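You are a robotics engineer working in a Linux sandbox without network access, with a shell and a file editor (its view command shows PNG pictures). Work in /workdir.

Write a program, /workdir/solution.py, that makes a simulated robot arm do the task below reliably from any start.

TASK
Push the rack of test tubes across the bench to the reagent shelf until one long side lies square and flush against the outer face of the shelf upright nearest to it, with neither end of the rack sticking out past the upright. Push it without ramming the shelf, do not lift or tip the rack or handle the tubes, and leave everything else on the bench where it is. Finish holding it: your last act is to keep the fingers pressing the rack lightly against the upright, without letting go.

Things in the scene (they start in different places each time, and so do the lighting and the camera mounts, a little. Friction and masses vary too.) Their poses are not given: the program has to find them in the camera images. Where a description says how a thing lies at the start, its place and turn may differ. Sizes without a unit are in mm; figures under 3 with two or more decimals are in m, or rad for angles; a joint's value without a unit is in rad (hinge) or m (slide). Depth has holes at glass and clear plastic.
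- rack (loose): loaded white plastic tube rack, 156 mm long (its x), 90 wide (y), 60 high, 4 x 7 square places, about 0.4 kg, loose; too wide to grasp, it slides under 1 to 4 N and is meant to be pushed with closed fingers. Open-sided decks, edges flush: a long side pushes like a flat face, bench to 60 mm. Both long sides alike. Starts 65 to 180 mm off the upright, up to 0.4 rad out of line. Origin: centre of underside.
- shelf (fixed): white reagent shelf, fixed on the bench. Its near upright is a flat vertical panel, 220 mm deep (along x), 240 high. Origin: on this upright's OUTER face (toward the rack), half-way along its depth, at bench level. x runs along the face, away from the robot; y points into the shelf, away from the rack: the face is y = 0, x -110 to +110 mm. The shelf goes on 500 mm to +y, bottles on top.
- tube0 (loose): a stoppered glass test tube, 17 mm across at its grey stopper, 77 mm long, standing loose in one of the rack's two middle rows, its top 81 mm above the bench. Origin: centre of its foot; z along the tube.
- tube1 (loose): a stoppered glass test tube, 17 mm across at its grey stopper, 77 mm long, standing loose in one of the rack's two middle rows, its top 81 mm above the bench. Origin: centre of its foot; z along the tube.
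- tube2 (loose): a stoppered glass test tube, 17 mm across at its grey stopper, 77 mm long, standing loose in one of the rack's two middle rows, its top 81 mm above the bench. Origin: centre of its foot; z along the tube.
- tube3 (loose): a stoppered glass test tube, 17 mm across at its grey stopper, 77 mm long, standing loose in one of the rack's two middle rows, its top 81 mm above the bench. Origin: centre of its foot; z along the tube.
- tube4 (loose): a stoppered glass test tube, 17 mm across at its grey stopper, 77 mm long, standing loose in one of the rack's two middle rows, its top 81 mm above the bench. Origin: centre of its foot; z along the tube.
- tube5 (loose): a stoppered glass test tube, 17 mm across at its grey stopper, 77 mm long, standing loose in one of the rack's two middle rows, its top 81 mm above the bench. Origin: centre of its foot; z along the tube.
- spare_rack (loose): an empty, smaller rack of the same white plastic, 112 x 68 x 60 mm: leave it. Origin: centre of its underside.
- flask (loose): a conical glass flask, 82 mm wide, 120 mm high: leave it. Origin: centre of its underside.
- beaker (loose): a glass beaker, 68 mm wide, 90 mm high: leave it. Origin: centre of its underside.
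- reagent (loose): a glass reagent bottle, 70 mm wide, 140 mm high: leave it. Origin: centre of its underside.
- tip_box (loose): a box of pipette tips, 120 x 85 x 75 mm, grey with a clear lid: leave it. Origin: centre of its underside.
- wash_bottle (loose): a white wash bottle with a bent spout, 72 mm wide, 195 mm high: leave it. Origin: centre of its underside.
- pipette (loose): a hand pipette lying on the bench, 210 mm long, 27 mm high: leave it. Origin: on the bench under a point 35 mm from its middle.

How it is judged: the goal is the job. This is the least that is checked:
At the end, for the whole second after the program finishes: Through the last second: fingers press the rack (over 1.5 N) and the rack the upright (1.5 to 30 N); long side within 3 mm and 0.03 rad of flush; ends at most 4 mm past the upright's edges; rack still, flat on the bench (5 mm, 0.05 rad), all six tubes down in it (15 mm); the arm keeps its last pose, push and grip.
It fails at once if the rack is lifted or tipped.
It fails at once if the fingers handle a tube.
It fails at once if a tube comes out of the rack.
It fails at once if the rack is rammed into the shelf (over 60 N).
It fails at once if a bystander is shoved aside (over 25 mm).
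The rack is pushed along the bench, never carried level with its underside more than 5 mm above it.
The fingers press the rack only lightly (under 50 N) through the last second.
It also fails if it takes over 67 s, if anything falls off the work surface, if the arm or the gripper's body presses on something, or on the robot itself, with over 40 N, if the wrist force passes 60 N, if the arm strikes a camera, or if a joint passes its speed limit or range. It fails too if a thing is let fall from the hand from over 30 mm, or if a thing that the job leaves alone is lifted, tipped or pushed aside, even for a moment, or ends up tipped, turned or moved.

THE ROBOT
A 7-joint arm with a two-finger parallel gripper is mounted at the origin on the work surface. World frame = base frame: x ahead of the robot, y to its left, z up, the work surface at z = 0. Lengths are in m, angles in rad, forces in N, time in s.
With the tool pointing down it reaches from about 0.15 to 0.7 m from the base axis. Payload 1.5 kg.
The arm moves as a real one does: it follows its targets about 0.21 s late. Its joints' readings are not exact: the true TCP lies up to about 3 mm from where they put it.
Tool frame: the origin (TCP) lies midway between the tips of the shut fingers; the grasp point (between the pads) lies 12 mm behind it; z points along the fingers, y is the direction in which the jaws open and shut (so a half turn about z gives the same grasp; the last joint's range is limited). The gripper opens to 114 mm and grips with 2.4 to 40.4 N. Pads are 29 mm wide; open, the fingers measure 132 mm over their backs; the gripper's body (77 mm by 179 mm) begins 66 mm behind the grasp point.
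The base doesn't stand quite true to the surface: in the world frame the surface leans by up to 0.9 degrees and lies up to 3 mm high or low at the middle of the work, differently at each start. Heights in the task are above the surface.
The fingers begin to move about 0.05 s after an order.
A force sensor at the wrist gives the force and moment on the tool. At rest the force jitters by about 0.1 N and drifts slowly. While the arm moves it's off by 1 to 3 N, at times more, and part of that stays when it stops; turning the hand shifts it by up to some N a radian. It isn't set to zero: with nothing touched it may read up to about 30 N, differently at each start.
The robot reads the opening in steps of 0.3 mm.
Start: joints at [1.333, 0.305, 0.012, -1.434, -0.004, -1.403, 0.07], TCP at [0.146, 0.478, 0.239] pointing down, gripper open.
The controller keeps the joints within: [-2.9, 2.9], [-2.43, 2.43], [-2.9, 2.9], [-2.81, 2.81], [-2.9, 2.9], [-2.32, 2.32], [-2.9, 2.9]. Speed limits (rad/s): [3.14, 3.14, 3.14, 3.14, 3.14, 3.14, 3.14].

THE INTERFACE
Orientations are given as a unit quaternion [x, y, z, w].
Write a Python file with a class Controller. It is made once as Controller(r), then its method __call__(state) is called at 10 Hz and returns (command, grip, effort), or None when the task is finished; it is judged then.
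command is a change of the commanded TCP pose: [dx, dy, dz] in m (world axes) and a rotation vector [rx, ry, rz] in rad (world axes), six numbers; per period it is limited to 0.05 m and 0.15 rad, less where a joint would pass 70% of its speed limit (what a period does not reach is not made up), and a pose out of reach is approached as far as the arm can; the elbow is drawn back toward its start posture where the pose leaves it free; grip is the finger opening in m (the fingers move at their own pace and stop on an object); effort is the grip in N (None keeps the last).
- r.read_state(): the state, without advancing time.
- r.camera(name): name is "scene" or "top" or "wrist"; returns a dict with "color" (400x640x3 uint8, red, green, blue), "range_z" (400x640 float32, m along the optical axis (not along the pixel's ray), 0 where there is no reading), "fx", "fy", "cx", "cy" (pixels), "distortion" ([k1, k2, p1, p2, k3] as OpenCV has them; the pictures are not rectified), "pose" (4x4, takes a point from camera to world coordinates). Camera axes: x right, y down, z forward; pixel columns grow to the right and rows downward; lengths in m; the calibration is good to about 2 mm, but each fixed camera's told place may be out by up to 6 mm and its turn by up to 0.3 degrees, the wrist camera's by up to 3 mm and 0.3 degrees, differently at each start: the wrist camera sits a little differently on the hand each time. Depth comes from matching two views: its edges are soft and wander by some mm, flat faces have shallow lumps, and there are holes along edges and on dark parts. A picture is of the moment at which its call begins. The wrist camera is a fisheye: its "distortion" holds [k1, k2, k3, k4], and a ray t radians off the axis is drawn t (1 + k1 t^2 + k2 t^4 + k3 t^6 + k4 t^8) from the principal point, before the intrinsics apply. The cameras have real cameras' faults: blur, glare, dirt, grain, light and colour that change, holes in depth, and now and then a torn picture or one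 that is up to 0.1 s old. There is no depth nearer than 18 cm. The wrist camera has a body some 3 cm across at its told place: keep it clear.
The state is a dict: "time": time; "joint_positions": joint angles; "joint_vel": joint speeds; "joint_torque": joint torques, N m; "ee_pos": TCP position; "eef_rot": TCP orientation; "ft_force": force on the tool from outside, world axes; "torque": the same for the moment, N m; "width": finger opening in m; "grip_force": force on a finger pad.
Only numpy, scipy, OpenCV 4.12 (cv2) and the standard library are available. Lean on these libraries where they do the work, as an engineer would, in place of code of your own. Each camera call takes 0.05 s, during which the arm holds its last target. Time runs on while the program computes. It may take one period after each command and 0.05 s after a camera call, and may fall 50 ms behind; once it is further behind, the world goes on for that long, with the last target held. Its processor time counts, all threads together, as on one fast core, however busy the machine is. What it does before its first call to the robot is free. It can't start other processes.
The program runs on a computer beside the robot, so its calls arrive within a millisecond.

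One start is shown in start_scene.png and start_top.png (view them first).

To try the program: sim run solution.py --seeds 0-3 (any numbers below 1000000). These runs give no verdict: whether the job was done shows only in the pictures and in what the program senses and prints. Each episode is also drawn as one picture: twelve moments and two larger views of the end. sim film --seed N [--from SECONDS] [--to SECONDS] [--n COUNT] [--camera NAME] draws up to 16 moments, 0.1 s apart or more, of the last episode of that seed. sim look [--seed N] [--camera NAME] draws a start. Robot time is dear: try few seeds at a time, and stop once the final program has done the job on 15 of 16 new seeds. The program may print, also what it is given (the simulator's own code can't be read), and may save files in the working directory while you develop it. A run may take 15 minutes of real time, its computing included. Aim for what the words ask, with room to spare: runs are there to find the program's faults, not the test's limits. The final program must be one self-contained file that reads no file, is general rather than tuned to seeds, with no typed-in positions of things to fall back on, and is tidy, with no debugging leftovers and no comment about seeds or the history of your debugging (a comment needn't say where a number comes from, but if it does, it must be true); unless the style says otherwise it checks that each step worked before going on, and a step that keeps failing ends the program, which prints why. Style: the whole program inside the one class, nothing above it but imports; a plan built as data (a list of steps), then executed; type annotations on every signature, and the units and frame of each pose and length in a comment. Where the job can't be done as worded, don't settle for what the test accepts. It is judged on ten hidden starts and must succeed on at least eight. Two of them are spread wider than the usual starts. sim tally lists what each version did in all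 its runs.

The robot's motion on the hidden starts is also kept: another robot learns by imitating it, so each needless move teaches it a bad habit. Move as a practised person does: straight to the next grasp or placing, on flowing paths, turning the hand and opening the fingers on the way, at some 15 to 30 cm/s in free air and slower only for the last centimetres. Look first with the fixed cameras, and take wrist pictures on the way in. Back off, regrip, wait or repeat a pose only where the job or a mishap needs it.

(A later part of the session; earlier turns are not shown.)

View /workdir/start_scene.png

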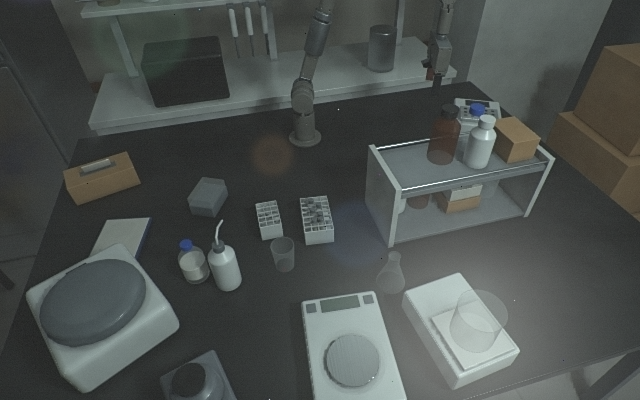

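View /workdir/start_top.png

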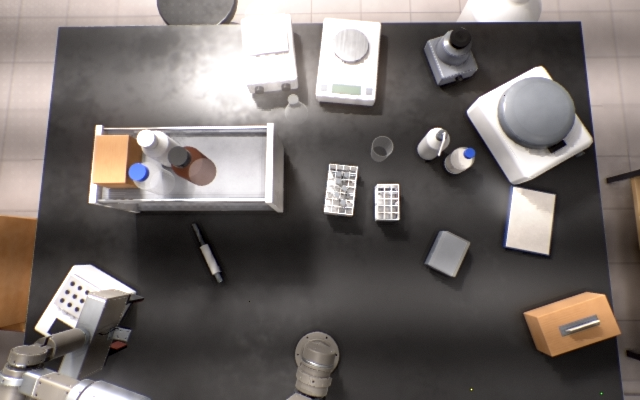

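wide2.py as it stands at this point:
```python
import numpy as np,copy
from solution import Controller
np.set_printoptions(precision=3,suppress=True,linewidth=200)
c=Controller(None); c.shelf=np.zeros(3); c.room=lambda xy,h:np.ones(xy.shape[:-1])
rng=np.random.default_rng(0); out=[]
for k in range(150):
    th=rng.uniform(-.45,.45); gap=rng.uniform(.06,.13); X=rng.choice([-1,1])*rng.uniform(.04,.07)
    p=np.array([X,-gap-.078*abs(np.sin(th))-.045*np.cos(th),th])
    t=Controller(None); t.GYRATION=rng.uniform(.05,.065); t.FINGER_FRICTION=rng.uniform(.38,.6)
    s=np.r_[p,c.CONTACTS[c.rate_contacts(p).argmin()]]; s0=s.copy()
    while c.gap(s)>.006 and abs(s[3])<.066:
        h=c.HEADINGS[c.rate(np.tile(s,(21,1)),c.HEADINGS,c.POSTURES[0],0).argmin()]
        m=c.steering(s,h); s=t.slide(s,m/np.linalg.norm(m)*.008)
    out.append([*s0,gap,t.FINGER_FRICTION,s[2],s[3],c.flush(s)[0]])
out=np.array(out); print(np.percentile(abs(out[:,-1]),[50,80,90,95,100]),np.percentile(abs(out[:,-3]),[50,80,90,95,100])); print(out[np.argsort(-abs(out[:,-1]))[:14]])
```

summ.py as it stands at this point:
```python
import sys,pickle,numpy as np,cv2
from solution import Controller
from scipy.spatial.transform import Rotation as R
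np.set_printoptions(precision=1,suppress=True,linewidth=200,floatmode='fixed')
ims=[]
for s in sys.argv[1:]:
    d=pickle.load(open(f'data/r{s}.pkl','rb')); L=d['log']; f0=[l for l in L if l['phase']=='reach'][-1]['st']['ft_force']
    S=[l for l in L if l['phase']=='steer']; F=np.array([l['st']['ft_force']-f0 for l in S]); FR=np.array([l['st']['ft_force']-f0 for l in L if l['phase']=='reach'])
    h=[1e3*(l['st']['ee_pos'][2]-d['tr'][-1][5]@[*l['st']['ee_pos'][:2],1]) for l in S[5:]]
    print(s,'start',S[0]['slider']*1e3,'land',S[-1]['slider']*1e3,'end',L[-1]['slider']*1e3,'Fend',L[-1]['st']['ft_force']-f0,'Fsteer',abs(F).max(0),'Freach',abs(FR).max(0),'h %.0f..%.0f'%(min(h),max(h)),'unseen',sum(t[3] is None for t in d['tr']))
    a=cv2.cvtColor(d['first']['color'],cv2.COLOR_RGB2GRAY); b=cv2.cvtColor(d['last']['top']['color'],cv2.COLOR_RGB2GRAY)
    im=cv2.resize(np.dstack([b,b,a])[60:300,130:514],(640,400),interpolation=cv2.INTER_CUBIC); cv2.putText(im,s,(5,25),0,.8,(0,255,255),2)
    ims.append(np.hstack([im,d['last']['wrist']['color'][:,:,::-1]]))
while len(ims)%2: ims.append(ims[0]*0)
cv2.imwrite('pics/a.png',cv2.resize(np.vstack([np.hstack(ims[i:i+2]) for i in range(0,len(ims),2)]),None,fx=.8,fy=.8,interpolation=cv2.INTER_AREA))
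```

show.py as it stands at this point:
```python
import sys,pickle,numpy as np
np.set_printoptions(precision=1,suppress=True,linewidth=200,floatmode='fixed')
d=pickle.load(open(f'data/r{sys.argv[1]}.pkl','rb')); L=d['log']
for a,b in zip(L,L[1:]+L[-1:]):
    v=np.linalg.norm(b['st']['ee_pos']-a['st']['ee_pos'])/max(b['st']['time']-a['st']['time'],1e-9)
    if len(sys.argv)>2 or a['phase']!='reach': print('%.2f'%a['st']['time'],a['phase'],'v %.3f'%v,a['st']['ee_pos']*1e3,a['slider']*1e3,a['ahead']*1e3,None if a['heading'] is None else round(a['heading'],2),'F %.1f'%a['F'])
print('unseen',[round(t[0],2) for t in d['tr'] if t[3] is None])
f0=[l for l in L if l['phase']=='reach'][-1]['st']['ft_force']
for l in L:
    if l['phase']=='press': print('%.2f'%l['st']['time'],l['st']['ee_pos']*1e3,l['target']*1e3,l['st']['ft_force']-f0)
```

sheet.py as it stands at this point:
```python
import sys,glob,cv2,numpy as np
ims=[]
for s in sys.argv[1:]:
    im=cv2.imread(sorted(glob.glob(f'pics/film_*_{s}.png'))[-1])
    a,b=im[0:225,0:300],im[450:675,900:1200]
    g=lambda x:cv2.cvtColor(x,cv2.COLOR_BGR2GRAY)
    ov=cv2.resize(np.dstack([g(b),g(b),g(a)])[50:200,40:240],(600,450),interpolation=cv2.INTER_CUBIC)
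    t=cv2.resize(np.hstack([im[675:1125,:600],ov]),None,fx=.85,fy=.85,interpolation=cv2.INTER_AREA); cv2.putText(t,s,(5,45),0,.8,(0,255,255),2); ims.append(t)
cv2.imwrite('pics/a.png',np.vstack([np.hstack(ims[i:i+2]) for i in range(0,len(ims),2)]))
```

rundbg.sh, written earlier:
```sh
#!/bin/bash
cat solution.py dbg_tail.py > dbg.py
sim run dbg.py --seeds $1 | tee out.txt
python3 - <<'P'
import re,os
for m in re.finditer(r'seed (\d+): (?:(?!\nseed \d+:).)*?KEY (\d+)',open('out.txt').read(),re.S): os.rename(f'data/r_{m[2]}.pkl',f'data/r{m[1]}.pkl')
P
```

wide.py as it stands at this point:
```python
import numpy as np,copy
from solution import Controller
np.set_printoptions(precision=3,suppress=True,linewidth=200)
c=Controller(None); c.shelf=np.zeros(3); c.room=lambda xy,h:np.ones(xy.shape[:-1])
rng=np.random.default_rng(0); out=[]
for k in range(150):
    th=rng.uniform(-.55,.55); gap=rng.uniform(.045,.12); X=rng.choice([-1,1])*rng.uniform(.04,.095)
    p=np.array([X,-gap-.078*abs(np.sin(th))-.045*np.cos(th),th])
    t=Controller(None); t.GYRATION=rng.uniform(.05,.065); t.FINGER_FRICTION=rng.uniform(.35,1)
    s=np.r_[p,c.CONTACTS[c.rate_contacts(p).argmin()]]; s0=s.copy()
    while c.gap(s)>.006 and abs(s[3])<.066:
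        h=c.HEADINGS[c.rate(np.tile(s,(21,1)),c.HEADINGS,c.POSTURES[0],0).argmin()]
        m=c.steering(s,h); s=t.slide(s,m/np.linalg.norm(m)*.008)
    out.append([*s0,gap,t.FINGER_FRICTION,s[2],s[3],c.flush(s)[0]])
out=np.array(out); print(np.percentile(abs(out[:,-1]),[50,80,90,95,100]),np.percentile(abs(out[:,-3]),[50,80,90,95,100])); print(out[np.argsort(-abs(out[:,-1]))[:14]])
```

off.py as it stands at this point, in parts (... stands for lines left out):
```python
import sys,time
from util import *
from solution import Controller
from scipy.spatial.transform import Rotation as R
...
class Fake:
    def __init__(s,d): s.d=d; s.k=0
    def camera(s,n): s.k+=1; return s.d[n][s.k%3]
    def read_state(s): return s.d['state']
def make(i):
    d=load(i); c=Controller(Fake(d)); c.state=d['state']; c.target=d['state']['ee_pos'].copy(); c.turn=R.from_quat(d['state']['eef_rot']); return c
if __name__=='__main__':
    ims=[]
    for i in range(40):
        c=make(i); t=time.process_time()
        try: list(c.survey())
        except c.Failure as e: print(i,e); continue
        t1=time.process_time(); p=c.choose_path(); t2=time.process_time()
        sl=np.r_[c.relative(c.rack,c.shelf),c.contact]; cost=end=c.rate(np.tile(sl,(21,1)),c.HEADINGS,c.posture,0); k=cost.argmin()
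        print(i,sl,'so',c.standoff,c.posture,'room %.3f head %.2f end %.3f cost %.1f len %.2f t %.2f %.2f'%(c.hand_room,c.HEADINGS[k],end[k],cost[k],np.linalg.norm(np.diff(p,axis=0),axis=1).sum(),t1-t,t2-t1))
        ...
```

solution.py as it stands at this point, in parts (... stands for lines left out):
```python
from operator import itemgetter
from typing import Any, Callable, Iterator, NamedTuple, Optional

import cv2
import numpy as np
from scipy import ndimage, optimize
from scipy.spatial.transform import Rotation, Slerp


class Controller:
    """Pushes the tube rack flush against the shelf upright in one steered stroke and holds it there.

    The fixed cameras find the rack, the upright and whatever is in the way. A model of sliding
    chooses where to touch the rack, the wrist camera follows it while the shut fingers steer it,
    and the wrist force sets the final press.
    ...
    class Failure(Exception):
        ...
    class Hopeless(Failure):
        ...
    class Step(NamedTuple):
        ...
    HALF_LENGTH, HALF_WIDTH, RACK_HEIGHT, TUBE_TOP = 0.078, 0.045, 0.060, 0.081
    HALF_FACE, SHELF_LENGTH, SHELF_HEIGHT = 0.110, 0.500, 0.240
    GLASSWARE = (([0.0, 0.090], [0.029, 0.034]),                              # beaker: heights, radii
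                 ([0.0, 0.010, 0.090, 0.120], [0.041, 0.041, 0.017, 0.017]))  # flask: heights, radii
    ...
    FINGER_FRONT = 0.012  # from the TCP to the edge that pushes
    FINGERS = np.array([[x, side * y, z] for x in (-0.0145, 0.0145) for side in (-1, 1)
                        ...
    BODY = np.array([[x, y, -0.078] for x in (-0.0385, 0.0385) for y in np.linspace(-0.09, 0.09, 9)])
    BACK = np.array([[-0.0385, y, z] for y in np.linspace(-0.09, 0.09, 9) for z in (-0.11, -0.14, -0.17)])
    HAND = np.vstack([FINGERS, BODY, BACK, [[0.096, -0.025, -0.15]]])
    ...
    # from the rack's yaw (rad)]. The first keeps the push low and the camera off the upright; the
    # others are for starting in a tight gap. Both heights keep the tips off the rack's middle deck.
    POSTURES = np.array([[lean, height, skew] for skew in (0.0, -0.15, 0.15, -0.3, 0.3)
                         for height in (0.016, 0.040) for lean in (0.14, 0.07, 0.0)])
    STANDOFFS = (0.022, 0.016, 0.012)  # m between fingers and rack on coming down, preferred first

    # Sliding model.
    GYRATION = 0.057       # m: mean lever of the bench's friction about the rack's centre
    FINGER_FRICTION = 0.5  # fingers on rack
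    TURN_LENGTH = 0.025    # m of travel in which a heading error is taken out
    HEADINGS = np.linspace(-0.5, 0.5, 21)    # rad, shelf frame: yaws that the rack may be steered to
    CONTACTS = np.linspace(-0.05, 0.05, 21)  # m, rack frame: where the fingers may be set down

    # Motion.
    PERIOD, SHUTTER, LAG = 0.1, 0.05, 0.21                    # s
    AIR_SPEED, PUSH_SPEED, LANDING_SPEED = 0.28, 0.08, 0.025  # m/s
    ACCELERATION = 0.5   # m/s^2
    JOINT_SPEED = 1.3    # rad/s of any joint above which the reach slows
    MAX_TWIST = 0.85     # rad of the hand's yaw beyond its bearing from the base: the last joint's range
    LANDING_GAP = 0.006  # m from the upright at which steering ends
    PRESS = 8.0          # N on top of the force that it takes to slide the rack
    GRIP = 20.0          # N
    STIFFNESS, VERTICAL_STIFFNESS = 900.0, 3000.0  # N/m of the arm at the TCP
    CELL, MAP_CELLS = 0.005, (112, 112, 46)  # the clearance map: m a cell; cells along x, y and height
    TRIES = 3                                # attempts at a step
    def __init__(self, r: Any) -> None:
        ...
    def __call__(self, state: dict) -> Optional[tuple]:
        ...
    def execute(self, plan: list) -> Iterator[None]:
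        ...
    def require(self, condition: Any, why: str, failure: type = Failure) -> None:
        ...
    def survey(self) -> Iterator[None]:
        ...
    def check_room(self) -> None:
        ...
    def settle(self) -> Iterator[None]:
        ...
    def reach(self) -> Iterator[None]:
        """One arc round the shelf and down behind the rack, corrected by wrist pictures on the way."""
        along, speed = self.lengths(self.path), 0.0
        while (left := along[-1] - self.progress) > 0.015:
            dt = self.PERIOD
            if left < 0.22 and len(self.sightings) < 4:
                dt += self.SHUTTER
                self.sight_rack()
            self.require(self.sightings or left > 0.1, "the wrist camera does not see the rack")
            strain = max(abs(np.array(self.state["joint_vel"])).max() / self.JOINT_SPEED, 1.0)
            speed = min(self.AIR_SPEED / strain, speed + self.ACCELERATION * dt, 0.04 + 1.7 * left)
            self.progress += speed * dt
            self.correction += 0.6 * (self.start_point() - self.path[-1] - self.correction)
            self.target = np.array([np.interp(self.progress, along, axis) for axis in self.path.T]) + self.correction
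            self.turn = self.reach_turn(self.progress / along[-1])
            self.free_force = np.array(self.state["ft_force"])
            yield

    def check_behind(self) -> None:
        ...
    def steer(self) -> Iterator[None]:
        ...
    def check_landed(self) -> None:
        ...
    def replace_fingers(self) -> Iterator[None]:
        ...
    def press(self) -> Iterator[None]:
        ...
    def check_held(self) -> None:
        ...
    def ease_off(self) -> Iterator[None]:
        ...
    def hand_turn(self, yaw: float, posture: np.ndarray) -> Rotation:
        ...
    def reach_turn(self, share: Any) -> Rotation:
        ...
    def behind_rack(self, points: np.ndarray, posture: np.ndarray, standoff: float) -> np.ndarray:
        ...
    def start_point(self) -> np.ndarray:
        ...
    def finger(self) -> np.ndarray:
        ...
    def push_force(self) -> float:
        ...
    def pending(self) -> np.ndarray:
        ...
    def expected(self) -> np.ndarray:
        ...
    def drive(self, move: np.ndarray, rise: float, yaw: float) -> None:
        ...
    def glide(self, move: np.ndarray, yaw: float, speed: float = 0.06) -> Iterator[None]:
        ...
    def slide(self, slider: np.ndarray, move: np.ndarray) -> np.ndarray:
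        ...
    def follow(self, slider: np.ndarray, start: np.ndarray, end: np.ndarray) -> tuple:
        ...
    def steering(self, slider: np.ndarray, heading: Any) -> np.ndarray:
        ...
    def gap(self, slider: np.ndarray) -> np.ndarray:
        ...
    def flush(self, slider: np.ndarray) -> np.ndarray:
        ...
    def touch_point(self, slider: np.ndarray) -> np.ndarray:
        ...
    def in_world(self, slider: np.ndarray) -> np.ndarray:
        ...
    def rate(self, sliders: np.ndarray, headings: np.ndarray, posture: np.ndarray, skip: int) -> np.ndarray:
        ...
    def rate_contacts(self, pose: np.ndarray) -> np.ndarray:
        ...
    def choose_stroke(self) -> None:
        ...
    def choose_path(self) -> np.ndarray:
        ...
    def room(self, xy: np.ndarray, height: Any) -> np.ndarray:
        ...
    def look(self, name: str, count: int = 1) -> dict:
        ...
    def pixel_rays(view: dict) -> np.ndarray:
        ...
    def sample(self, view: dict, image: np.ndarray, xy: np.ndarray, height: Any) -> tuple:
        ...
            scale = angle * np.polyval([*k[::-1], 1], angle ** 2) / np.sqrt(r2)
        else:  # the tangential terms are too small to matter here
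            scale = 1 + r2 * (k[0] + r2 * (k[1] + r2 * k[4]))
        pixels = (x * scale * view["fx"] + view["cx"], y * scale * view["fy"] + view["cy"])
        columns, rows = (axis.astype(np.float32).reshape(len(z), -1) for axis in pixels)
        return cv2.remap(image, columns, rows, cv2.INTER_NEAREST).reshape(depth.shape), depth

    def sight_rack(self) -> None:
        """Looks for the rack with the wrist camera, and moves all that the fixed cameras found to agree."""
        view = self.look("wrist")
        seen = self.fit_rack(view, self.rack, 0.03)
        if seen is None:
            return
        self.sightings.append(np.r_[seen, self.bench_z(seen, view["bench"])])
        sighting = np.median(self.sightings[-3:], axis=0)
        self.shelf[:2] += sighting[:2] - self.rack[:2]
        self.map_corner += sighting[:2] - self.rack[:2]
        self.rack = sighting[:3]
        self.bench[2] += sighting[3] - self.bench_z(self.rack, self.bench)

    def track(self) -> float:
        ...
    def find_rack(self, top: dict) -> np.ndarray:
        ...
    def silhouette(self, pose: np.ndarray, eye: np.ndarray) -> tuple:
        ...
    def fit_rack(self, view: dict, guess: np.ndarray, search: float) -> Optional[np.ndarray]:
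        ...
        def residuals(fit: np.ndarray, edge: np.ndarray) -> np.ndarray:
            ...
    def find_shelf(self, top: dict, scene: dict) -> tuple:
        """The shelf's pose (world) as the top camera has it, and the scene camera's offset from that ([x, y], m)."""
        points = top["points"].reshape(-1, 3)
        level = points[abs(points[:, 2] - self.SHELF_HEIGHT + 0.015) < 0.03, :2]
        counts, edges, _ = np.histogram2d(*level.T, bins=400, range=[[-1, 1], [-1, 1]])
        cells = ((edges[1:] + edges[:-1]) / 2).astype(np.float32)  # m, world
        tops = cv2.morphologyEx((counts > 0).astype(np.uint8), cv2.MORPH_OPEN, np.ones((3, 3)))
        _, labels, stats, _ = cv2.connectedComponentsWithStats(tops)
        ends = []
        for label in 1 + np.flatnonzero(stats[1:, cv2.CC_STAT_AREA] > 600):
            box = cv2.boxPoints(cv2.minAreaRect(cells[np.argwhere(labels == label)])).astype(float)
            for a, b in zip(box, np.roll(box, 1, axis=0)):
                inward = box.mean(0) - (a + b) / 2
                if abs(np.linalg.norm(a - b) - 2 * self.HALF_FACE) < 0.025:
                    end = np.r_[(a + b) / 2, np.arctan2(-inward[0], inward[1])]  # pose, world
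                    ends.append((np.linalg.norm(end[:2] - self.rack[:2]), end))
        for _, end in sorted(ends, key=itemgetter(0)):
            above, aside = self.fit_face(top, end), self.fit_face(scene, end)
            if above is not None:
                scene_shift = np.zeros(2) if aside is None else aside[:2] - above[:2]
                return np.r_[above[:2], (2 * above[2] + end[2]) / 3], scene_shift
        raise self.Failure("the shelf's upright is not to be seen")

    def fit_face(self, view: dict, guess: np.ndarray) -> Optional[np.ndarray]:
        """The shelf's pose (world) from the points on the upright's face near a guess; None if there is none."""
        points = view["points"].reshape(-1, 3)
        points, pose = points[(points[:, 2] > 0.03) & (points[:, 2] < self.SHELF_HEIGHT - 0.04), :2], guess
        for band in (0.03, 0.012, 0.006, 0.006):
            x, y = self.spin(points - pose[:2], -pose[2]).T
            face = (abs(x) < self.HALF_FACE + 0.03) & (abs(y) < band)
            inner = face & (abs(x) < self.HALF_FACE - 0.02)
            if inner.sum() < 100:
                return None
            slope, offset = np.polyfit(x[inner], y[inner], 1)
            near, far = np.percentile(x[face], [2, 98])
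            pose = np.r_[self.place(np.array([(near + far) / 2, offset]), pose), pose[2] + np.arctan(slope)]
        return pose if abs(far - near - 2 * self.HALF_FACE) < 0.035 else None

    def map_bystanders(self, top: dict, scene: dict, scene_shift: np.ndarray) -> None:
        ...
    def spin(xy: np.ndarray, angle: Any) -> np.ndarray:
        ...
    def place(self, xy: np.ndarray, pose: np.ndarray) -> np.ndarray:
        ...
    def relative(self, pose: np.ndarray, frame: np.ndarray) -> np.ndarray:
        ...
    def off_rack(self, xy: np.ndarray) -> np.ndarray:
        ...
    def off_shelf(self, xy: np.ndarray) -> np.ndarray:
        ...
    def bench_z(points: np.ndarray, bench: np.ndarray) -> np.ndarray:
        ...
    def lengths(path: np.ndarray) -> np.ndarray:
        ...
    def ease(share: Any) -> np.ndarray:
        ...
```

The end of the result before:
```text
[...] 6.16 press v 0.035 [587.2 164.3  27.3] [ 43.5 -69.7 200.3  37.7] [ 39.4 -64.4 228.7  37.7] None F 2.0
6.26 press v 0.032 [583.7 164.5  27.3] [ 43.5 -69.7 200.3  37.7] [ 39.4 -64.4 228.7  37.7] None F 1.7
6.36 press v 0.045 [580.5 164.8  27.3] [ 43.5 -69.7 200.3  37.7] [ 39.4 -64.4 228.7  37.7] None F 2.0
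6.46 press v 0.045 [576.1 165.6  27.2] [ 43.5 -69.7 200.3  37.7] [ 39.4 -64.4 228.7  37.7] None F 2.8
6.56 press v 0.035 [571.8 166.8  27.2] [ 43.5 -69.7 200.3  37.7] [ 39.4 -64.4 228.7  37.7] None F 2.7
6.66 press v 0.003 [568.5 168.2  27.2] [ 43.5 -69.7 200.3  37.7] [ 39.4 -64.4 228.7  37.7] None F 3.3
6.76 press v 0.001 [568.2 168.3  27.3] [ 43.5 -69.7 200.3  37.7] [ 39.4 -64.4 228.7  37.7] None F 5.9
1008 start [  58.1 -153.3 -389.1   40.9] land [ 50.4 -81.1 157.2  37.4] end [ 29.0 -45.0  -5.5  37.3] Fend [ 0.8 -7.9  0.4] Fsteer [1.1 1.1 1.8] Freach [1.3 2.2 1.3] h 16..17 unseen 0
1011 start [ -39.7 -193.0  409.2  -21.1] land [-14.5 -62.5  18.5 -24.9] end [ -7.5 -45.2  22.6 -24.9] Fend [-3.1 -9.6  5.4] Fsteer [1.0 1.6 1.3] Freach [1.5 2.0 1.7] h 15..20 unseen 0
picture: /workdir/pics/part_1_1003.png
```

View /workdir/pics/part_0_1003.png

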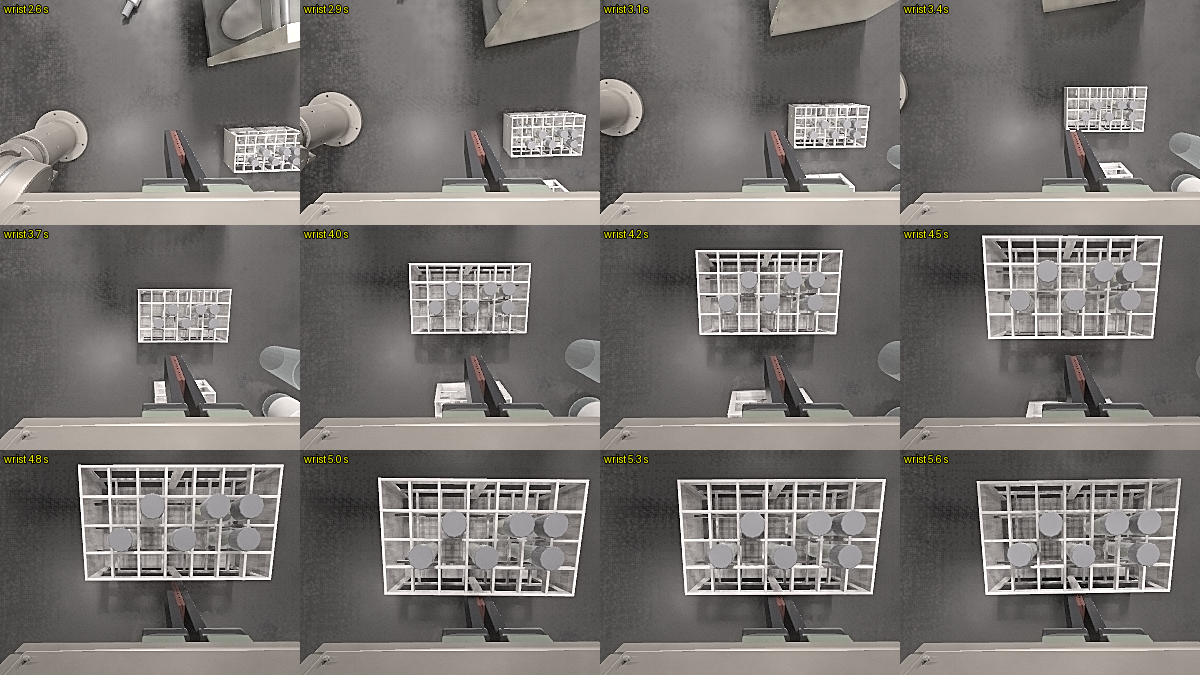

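```bash
cd /workdir; python3 - <<'E'
import pickle,numpy as np
from solution import Controller
from scipy.optimize import least_squares
np.set_printoptions(precision=1,suppress=True,linewidth=200)
for s in (1008,1011,0,2,9,11,16,27,30,20):
    L=pickle.load(open(f'data/r{s}.pkl','rb'))['log']; S=[l for l in L if l['phase']=='steer'][5:]; c=Controller(None); c.FINGER_FRICTION=1
    def res(p):
        c.GYRATION=p[0]; o=[]
        for a,b in zip(S,S[3:]):
            sl=a['slider'].copy()
            for k in range(4): sl=c.follow(sl,a['finger']+(b['finger']-a['finger'])*k/4,a['finger']+(b['finger']-a['finger'])*(k+1)/4)[0]
            o+=list((sl-b['slider'])*[1,0,.06,0])
        return o
    r=least_squares(res,[.06],loss='soft_l1',f_scale=.001); print(s,r.x*1e3,np.std(r.fun)*1e3)
c=Controller(None)
for g in (.057,.065):
  c.GYRATION=g
  for px in (.03,.04,.05,.055,.06):
    row=[]
    for TL in (.025,.06,.12,.2):
        c.TURN_LENGTH=TL; H=np.linspace(-.5,1.5,41); s=np.tile([.058,-.153,-.389,px],(41,1))
        for _ in range(60): s=c.slide(s,np.clip(c.gap(s)-.003,0,.005)[:,None]*c.steering(s,H))
        e=c.flush(s)[:,0]; k=np.argmin((e/.008)**2+(e/.013)**4+(s[:,2]/.2)**2); row.append('%5.1f th %.2f h %.2f'%(e[k]*1e3,s[k,2],H[k]))
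    print(g,px,' | '.join(row))
E
```

```text
1008 [68.9] 0.6093938919390288
1011 [63.5] 1.0946082043454033
0 [54.5] 0.9275391865275072
2 [69.8] 0.7248143032830272
9 [59.4] 0.46312555771388414
11 [64.7] 0.3372247330508265
16 [64.5] 0.7233523838232334
27 [72.] 0.85773923846851
30 [67.7] 0.4475063816248712
20 [64.] 0.8351306256366056
0.057 0.03  19.9 th 0.36 h 0.35 |  27.5 th 0.38 h 0.60 |  31.9 th 0.49 h 1.40 |  35.9 th 0.26 h 1.40
0.057 0.04   7.7 th 0.33 h 0.15 |  11.1 th 0.31 h 0.45 |  15.5 th 0.25 h 0.80 |  17.6 th 0.23 h 1.30
0.057 0.05   3.7 th 0.32 h -0.50 |   3.7 th 0.32 h -0.50 |   3.7 th 0.32 h -0.50 |   3.7 th 0.32 h -0.50
0.057 0.055  -4.4 th 0.41 h -0.50 |  -4.4 th 0.41 h -0.50 |  -4.4 th 0.41 h -0.50 |  -4.4 th 0.41 h -0.50
0.057 0.06 -12.5 th 0.50 h -0.50 | -12.5 th 0.50 h -0.50 | -12.5 th 0.50 h -0.50 | -12.5 th 0.50 h -0.50
0.065 0.03  35.4 th 0.13 h 0.10 |  40.6 th 0.02 h 0.10 |  44.3 th 0.01 h 0.30 |  45.8 th 0.01 h 0.60
0.065 0.04  19.3 th 0.27 h 0.15 |  23.0 th 0.26 h 0.40 |  26.4 th 0.16 h 0.60 |  27.8 th 0.06 h 0.75
0.065 0.05   7.8 th 0.32 h 0.05 |  10.2 th 0.30 h 0.35 |  12.3 th 0.26 h 0.75 |  13.2 th 0.23 h 1.25
0.065 0.055   7.1 th 0.29 h -0.10 |   7.6 th 0.28 h 0.20 |   7.8 th 0.28 h 0.70 |   8.0 th 0.28 h 1.35
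0.065 0.06   1.9 th 0.34 h -0.50 |   1.9 th 0.34 h -0.50 |   1.9 th 0.34 h -0.50 |   1.9 th 0.34 h -0.50
```

```bash
cd /workdir; python3 - <<'E'
s=open('solution.py').read()
def rep(a,b,n=1):
    global s
    assert s.count(a)==n,(s.count(a),a)
    s=s.replace(a,b)
rep("GYRATION = 0.057","GYRATION = 0.067")
rep("np.linspace(-0.5, 0.5, 21)    #","np.linspace(-0.5, 0.5, 21)      #")
rep("np.linspace(-0.05, 0.05, 21)","np.linspace(-0.055, 0.055, 23)")
rep("along, speed = self.lengths(self.path), 0.0\n","along, speed, face_seen = self.lengths(self.path), 0.0, bool(self.progress)\n")
rep('''            if left < 0.22 and len(self.sightings) < 4:
                dt += self.SHUTTER
''','''            if not face_seen and self.finger()[1] < -0.11:  # the camera has just passed the upright's face
                dt, face_seen = dt + self.SHUTTER, True
                self.sight_upright()
            elif left < 0.22 and len(self.sightings) < 4:
                dt += self.SHUTTER
''')
rep('''    def sight_rack(self)''','''    def sight_upright(self) -> None:
        """Takes the shelf's yaw from a wrist picture, if that shows enough of the upright's face."""
        face = self.fit_face(self.look("wrist"), self.shelf, 0.15)
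        if face is not None and abs(face[2] - self.shelf[2]) < 0.05:
            self.shelf[2] = face[2]

    def sight_rack(self)''')
rep("self.fit_face(top, end), self.fit_face(scene, end)","self.fit_face(top, end, 0.185), self.fit_face(scene, end, 0.185)")
rep('''    def fit_face(self, view: dict, guess: np.ndarray) -> Optional[np.ndarray]:
        """The shelf's pose (world) from the points on the upright's face near a guess; None if there is none."""''','''    def fit_face(self, view: dict, guess: np.ndarray, least: float) -> Optional[np.ndarray]:
        """The shelf's pose (world) from the upright's face near a guess; None unless `least` m of its length show."""''')
rep("return pose if abs(far - near - 2 * self.HALF_FACE) < 0.035 else None","return pose if least < far - near < 2 * self.HALF_FACE + 0.035 else None")
open('solution.py','w').write(s)
E
awk 'length>120' solution.py
sed -i 's/uniform(.05,.065)/uniform(.055,.073)/' wide.py wide2.py; python3 wide2.py | head -3; python3 wide.py | head -1
OMP_NUM_THREADS=1 python3 off.py | grep -vE "so 0.022 \[0.14  0.016 0.   \] room 0.(0[3-9]|1).* cost 0"
cat >> dbg_tail.py <<'E'
    def fit_face(s,view,guess,least):
        p=super().fit_face(view,guess,least)
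        if view['fisheye']: print('face: eye',s.spin(view['eye'][:2]-s.shelf[:2],-s.shelf[2]).round(3),'found',None if p is None else s.relative(p,guess).round(4))
        return p
E
./rundbg.sh 1008,1011,20 | grep -v drawn; python3 summ.py 1008 1011 20; python3 show.py 1008 | tail -20
```

View /workdir/pics/a.png

```text
[0.006 0.013 0.016 0.018 0.039] [0.114 0.219 0.279 0.291 0.364]
[[ 0.07  -0.127 -0.27   0.055  0.062  0.407  0.179  0.049  0.039]
 [-0.067 -0.131  0.283 -0.055  0.066  0.423 -0.215 -0.049 -0.032]
[0.01  0.022 0.034 0.04  0.075] [0.184 0.336 0.432 0.485 0.662]
3 [ 0.04  -0.221 -0.321  0.02 ] so 0.016 [0.   0.04 0.15] room 0.022 head 0.00 end 0.059 cost 0.1 len 0.84 t 0.30 0.01
6 [ 0.062 -0.17  -0.141  0.03 ] so 0.022 [0.07  0.016 0.15 ] room 0.025 head 0.00 end 0.738 cost 0.7 len 0.84 t 0.32 0.02
8 [ 0.045 -0.191 -0.103  0.02 ] so 0.022 [0.14  0.016 0.   ] room 0.027 head -0.05 end 0.068 cost 0.1 len 0.85 t 0.28 0.01
9 [ 0.029 -0.146  0.33  -0.005] so 0.022 [0.14  0.016 0.   ] room 0.029 head 0.00 end 0.135 cost 0.1 len 0.85 t 0.26 0.02
20 [-0.007 -0.218  0.393 -0.015] so 0.012 [0.   0.04 0.3 ] room 0.013 head 0.00 end 0.017 cost 0.0 len 0.86 t 0.36 0.02
26 [ 0.035 -0.177 -0.264  0.025] so 0.022 [0.14  0.016 0.   ] room 0.026 head -0.05 end 0.063 cost 0.1 len 0.82 t 0.25 0.01
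27 [ 0.055 -0.156 -0.232  0.04 ] so 0.022 [0.07  0.016 0.15 ] room 0.025 head -0.50 end 1.376 cost 1.4 len 0.79 t 0.24 0.01
31 [ 0.027 -0.225 -0.258  0.015] so 0.022 [0.07 0.04 0.  ] room 0.020 head 0.00 end 0.004 cost 0.0 len 0.88 t 0.24 0.01
seed 1008: ran (8.72 s, 0.07 s of it while the program computed)
  peaks (forces smoothed over 0.04 s; joint_speed as a share of its limit): {'wrist_N': 8.94, 'joint_speed': 0.35}
  printed:
    face: eye [-0.096 -0.062] found None
    Holding the rack with 8.0 N, +20 mm off centre, -0.005 rad off square, gap -0.5 mm.
    KEY 987756770 [('survey', 0.0), ('reach', 0.33), ('steer', 3.58), ('press', 5.88)] contact 0.055 0.022 [0.14  0.016 0.   ] room 0.078
seed 1011: ran (8.52 s, 0.07 s of it while the program computed)
  peaks (forces smoothed over 0.04 s; joint_speed as a share of its limit): {'wrist_N': 10.3, 'joint_speed': 0.39}
  printed:
    face: eye [-0.256 -0.069] found [-0.0344 -0.003   0.0067]
    Holding the rack with 8.7 N, +4 mm off centre, +0.015 rad off square, gap -0.9 mm.
    KEY 3971487783 [('survey', 0.0), ('reach', 0.32), ('steer', 3.47), ('press', 6.37)] contact -0.025 0.022 [0.14  0.016 0.   ] room 0.159
seed 20: ran (14.34 s, 0.09 s of it while the program computed)
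  peaks (forces smoothed over 0.04 s; joint_speed as a share of its limit): {'wrist_N': 9.67, 'joint_speed': 0.41}
  printed:
    face: eye [-0.266 -0.047] found [-0.029   0.0055 -0.0211]
    Step 'press', attempt 1: the rack is not flush (+0.034 rad).
    Step 'press', attempt 2: the rack is not flush (+0.032 rad).
    Step 'press', attempt 3: the rack is not flush (+0.031 rad).
    Stopped: the job is not done.
    KEY 1743548787 [('survey', 0.0), ('reach', 0.34), ('steer', 3.99), ('press', 6.89), ('press', 9.89), ('press', 11.79)] contact -0.019999999999999997 0.012 [0.14 0.04 0.  ] room 0.009
3 run
1008 start [  59.2 -153.0 -389.4   51.6] land [ 34.3 -66.6 132.0  47.1] end [ 19.6 -44.9  -4.7  47.5] Fend [ 0.1 -8.1  1.1] Fsteer [1.9 0.9 1.5] Freach [2.9 2.1 1.2] h 15..17 unseen 0
1011 start [ -40.8 -192.8  403.3  -21.0] land [ -7.1 -65.8 -27.0 -26.0] end [  3.7 -45.3  14.6 -27.3] Fend [-4.7 -8.2  5.6] Fsteer [1.4 1.6 2.0] Freach [1.2 1.8 3.0] h 14..19 unseen 0
20 start [  -4.6 -218.1  422.0  -19.2] land [ -0.9 -65.6  25.1 -21.6] end [ -1.0 -43.8  31.4 -20.8] Fend [ 3.7 -7.2  1.1] Fsteer [2.2 0.9 1.9] Freach [4.0 2.7 1.3] h 38..44 unseen 0
6.97 press v 0.000 [567.5 168.3  27.1] [ 29.9 -59.6 166.6  47.6] [ 27.7 -56.6 185.6  47.6] None F 6.0
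7.08 press v 0.000 [567.5 168.2  27.1] [ 29.9 -59.6 166.6  47.6] [ 27.7 -56.6 185.6  47.6] None F 6.5
7.17 press v 0.000 [567.5 168.2  27.2] [ 29.9 -59.6 166.6  47.6] [ 27.7 -56.6 185.6  47.6] None F 7.3
7.28 press v 0.000 [567.5 168.3  27.2] [ 19.6 -44.9  -4.7  47.5] [ 19.6 -44.9  -4.7  47.5] None F 8.0
unseen []
5.83 [587.7 165.1  27.2] [579.3 171.1  24.7] [-1.8 -0.0 -0.2]
5.97 [585.7 166.7  27.1] [575.7 171.9  24.7] [-1.5 -1.2  0.4]
6.08 [584.3 166.7  27.1] [572.1 172.6  24.7] [-1.1 -1.1  0.5]
6.17 [581.4 166.9  27.1] [568.5 173.4  24.7] [-0.8 -3.5  1.1]
6.28 [577.9 167.2  27.1] [564.9 174.2  24.7] [-1.3 -4.1  1.3]
6.38 [572.5 167.6  27.1] [564.7 175.3  24.8] [-1.7 -4.1  2.1]
6.47 [569.0 168.1  27.1] [564.6 176.2  24.8] [-0.8 -4.3  0.9]
6.58 [567.8 168.2  27.1] [564.4 177.0  24.7] [-0.5 -5.0  0.6]
6.67 [567.7 168.3  27.1] [564.3 177.6  24.7] [-0.2 -6.0  0.8]
6.78 [567.6 168.3  27.1] [564.3 178.2  24.7] [-0.3 -6.0  0.9]
6.88 [567.6 168.2  27.1] [564.2 178.8  24.7] [-0.2 -5.8  0.9]
6.97 [567.5 168.3  27.1] [564.1 179.3  24.7] [-0.1 -6.0  1.0]
7.08 [567.5 168.2  27.1] [564.1 179.3  24.6] [-0.2 -6.7  1.0]
7.17 [567.5 168.2  27.2] [564.1 179.3  24.6] [ 0.1 -7.4  1.1]
7.28 [567.5 168.3  27.2] [564.1 179.3  24.6] [ 0.1 -8.1  1.1]
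```

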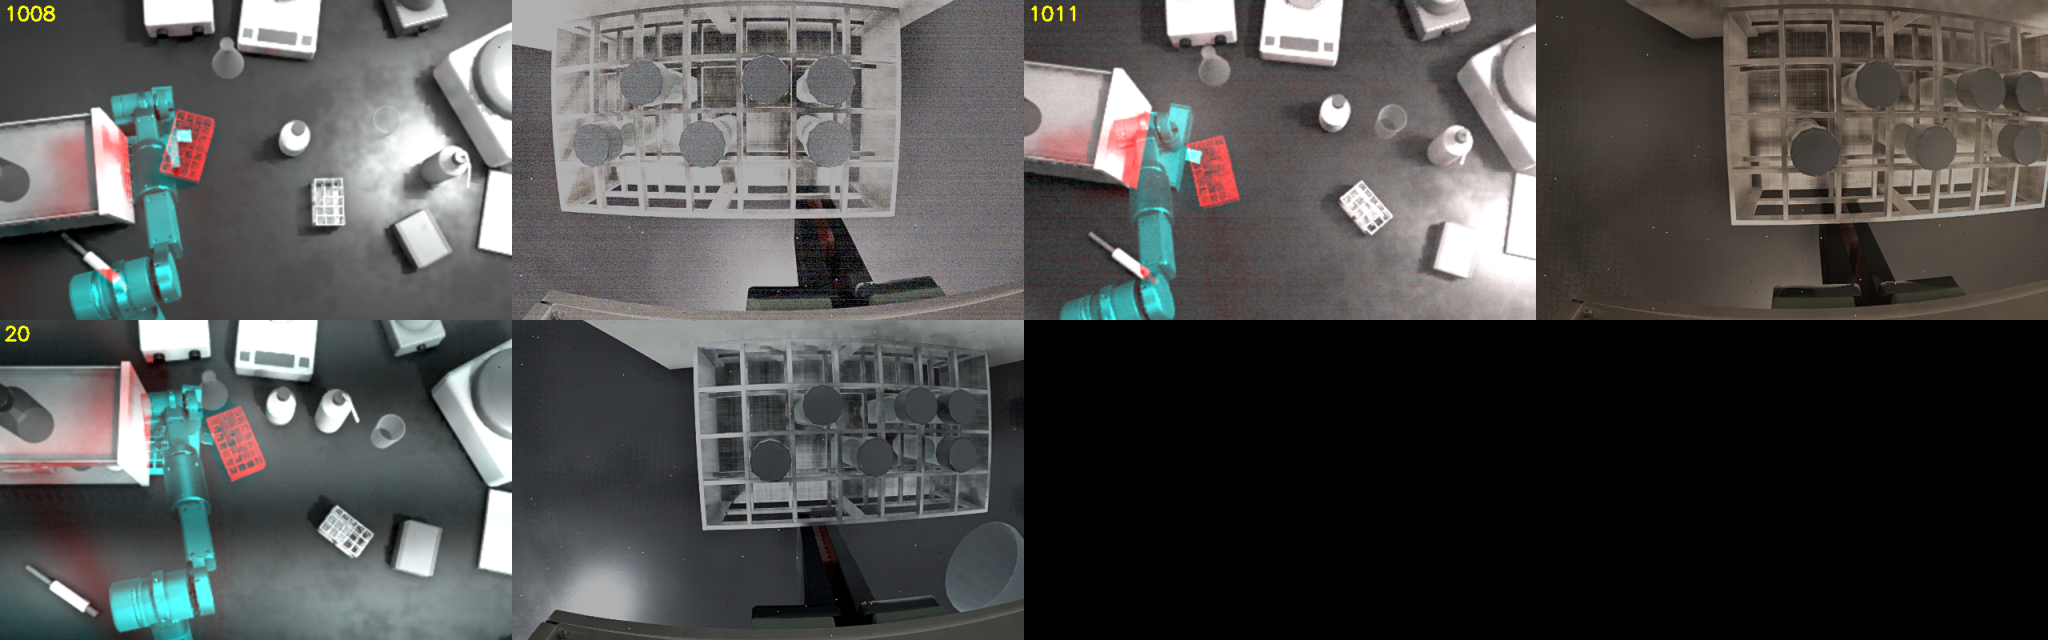

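```bash
cd /workdir; python3 - <<'E'
s=open('solution.py').read()
def rep(a,b,n=1):
    global s
    assert s.count(a)==n,(s.count(a),a)
    s=s.replace(a,b)
rep("along, speed, face_seen = self.lengths(self.path), 0.0, bool(self.progress)\n","along, speed = self.lengths(self.path), 0.0\n")
i=s.index("            if not face_seen"); j=s.index("elif left < 0.22"); s=s[:i]+"            "+s[j+2:]
i=s.index("    def sight_upright"); j=s.index("    def sight_rack"); s=s[:i]+s[j:]
rep(", end, 0.185)",", end)",2)
rep(", least: float)",")")
rep("from the upright's face near a guess; None unless `least` m of its length show.","from the points on the upright's face near a guess; None if there is none.")
rep("least < far - near < 2 * self.HALF_FACE + 0.035","abs(far - near - 2 * self.HALF_FACE) < 0.035")
open('solution.py','w').write(s)
E
cp dbg_tail0.py dbg_tail.py; python3 - <<'E'
from off import *
from scipy import stats,ndimage
np.set_printoptions(precision=0)
E=[]
for s in (0,2,6,9,11,16,20,27,28,30,31,1008,1011):
    d=pickle.load(open(f'data/r{s}.pkl','rb')); truth=d['tr'][-1][3][2]
    c=make(0); cam={**c.robot.d['top'][0],**d['first']}; c.robot.camera=lambda n:cam
    top=c.look('top'); c.rack=c.find_rack(top); got=[]; ff=c.fit_face
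    def f(v,g): r=ff(v,g); got.append((g,r)); return r
    c.fit_face=f; sh,_=c.find_shelf(top,top)
    p=top['points'].reshape(-1,3); p=p[abs(p[:,2]-.225)<.03]; x,y=c.spin(p[:,:2]-sh[:2],-sh[2]).T
    out=[]
    for sg in (-1,1):
        k=(abs(sg*x-.1)<.03)&(y>0)&(y<.5); b=(y[k]/.01).astype(int); u=np.unique(b); e=sg*ndimage.maximum(sg*x[k],b,u)
        out.append(sh[2]-stats.theilslopes(e,u*.01)[0])
    E.append(1e3*(np.array([got[0][0][2],got[0][1][2],sh[2],*out,np.mean(out),np.mean([*out,sh[2]])])-truth)); print(s,E[-1])
E=np.array(E); print('outline face now near far both all'); print(np.sqrt((E**2).mean(0)),abs(E).max(0))
E
```

```text
0 [-18. -10. -12.  -7.  -5.  -6.  -8.]
2 [-4.  5.  2. -2. -2. -2. -1.]
6 [-12.  -4.  -7.  -1.  -1.  -1.  -3.]
9 [ -3. -20. -14.  -7. -10.  -8. -10.]
11 [-9.  3. -1. -0.  6.  3.  1.]
16 [-2.  0. -1. -1. -7. -4. -3.]
20 [-13.  -9. -10.  -9.  -6.  -8.  -9.]
27 [ -9.   7.   2.  -2. -12.  -7.  -4.]
28 [-6.  2. -0.  2.  1.  2.  1.]
30 [-3. -7. -5. -3.  3.  0. -2.]
31 [ 6. -9. -4. -3. -6. -5. -5.]
1008 [-6. 10.  5. -4.  4. -0.  1.]
1011 [-12. -26. -21.  -6.   2.  -2.  -8.]
outline face now near far both all
[ 9. 11.  9.  5.  6.  5.  5.] [18. 26. 21.  9. 12.  8. 10.]
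```

```bash
cd /workdir; python3 - <<'E'
s=open('solution.py').read()
def rep(a,b,n=1):
    global s
    assert s.count(a)==n,(s.count(a),a)
    s=s.replace(a,b)
rep("import ndimage, optimize\n","import ndimage, optimize\n")
rep("from scipy.spatial.transform import Rotation, Slerp\n","from scipy.spatial.transform import Rotation, Slerp\nfrom scipy.stats import theilslopes\n")
rep("np.r_[above[:2], (2 * above[2] + end[2]) / 3], scene_shift","np.r_[above[:2], self.shelf_yaw(level, above)], scene_shift")
rep('''    def fit_face(''','''    def shelf_yaw(self, level: np.ndarray, guess: np.ndarray) -> float:
        """The shelf's yaw (world) from its two long edges, among the points (m, world) level with its top."""
        x, y = self.spin(level - guess[:2], -guess[2]).T
        strips, slopes = np.floor(y / 0.01).astype(int), []
        for side in (-1, 1):
            near = (abs(side * x - self.HALF_FACE + 0.01) < 0.03) & (y > 0) & (y < self.SHELF_LENGTH)
            seen = np.unique(strips[near])
            if len(seen) > 20:
                slopes.append(theilslopes(side * ndimage.maximum(side * x[near], strips[near], seen), 0.01 * seen)[0])
        return guess[2] - np.mean(slopes) if slopes else guess[2]

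    def fit_face(''')
open('solution.py','w').write(s)
E
awk 'length>120' solution.py; sed -i 's/^        print(i,sl,/        if abs(c.shelf[2]-c.fit_face(c.look("top",3),c.shelf)[2])>.025: print("YAW",i)\n&/' off.py; OMP_NUM_THREADS=1 python3 off.py | grep -vE "so 0.022 \[0.14  0.016 0.   \] room 0.(0[3-9]|1).* cost 0"; sim run solution.py --seeds 2000-2007 | grep -v drawn; python3 sheet.py 200{0..7}
```

View /workdir/pics/a.png

```text
3 [ 0.041 -0.221 -0.317  0.02 ] so 0.016 [0.   0.04 0.15] room 0.022 head 0.05 end 0.101 cost 0.1 len 0.84 t 0.29 0.02
6 [ 0.061 -0.17  -0.147  0.03 ] so 0.022 [0.07  0.016 0.15 ] room 0.025 head 0.00 end 0.681 cost 0.7 len 0.84 t 0.36 0.03
8 [ 0.045 -0.191 -0.106  0.02 ] so 0.022 [0.14  0.016 0.   ] room 0.027 head -0.05 end 0.065 cost 0.1 len 0.85 t 0.35 0.02
9 [ 0.028 -0.146  0.324 -0.005] so 0.022 [0.14  0.016 0.   ] room 0.029 head 0.00 end 0.135 cost 0.1 len 0.85 t 0.27 0.02
20 [-0.007 -0.218  0.39  -0.015] so 0.012 [0.   0.04 0.3 ] room 0.013 head 0.00 end 0.010 cost 0.0 len 0.86 t 0.36 0.02
26 [ 0.037 -0.177 -0.254  0.025] so 0.022 [0.14  0.016 0.   ] room 0.026 head 0.00 end 0.063 cost 0.1 len 0.82 t 0.36 0.02
27 [ 0.057 -0.156 -0.225  0.04 ] so 0.022 [0.07  0.016 0.15 ] room 0.025 head -0.50 end 1.647 cost 1.6 len 0.79 t 0.35 0.02
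31 [ 0.027 -0.225 -0.258  0.015] so 0.022 [0.07 0.04 0.  ] room 0.020 head 0.00 end 0.003 cost 0.0 len 0.88 t 0.26 0.01
seed 2000: ran (9.35 s, 0.25 s of it while the program computed)
  peaks (forces smoothed over 0.04 s; joint_speed as a share of its limit): {'wrist_N': 9.28, 'joint_speed': 0.31}
  printed:
    Holding the rack with 7.2 N, +5 mm off centre, +0.004 rad off square, gap +0.1 mm.
seed 2001: ran (11.38 s, 0.23 s of it while the program computed)
  peaks (forces smoothed over 0.04 s; joint_speed as a share of its limit): {'wrist_N': 8.74, 'joint_speed': 0.4}
  printed:
    Holding the rack with 7.0 N, +6 mm off centre, +0.003 rad off square, gap +1.9 mm.
seed 2002: ran (8.87 s, 0.17 s of it while the program computed)
  peaks (forces smoothed over 0.04 s; joint_speed as a share of its limit): {'wrist_N': 10.43, 'joint_speed': 0.29}
  printed:
    Holding the rack with 9.2 N, +4 mm off centre, +0.004 rad off square, gap -0.3 mm.
seed 2003: ran (3.23 s, 0.38 s of it while the program computed)
  peaks (forces smoothed over 0.04 s; joint_speed as a share of its limit): {'wrist_N': 0.45, 'joint_speed': 0.01}
  printed:
    Step 'survey', attempt 1: there is no room for the hand behind the rack.
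    Step 'survey', attempt 2: there is no room for the hand behind the rack.
    Step 'survey', attempt 3: there is no room for the hand behind the rack.
    Stopped: the job is not done.
seed 2004: ran (9.39 s, 0.14 s of it while the program computed)
  peaks (forces smoothed over 0.04 s; joint_speed as a share of its limit): {'wrist_N': 10.3, 'joint_speed': 0.36}
  printed:
    Holding the rack with 7.3 N, +0 mm off centre, +0.001 rad off square, gap +0.8 mm.
seed 2005: ran (8.55 s, 0.2 s of it while the program computed)
  peaks (forces smoothed over 0.04 s; joint_speed as a share of its limit): {'wrist_N': 10.77, 'joint_speed': 0.39}
  printed:
    Holding the rack with 8.1 N, -5 mm off centre, +0.003 rad off square, gap -1.5 mm.
seed 2006: ran (8.78 s, 0.13 s of it while the program computed)
  peaks (forces smoothed over 0.04 s; joint_speed as a share of its limit): {'wrist_N': 8.74, 'joint_speed': 0.3}
  printed:
    Holding the rack with 8.1 N, -3 mm off centre, +0.006 rad off square, gap -1.3 mm.
seed 2007: ran (9.01 s, 0.21 s of it while the program computed)
  peaks (forces smoothed over 0.04 s; joint_speed as a share of its limit): {'wrist_N': 12.36, 'joint_speed': 0.26}
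  printed:
    Holding the rack with 9.0 N, +8 mm off centre, +0.000 rad off square, gap -3.0 mm.
8 run
```

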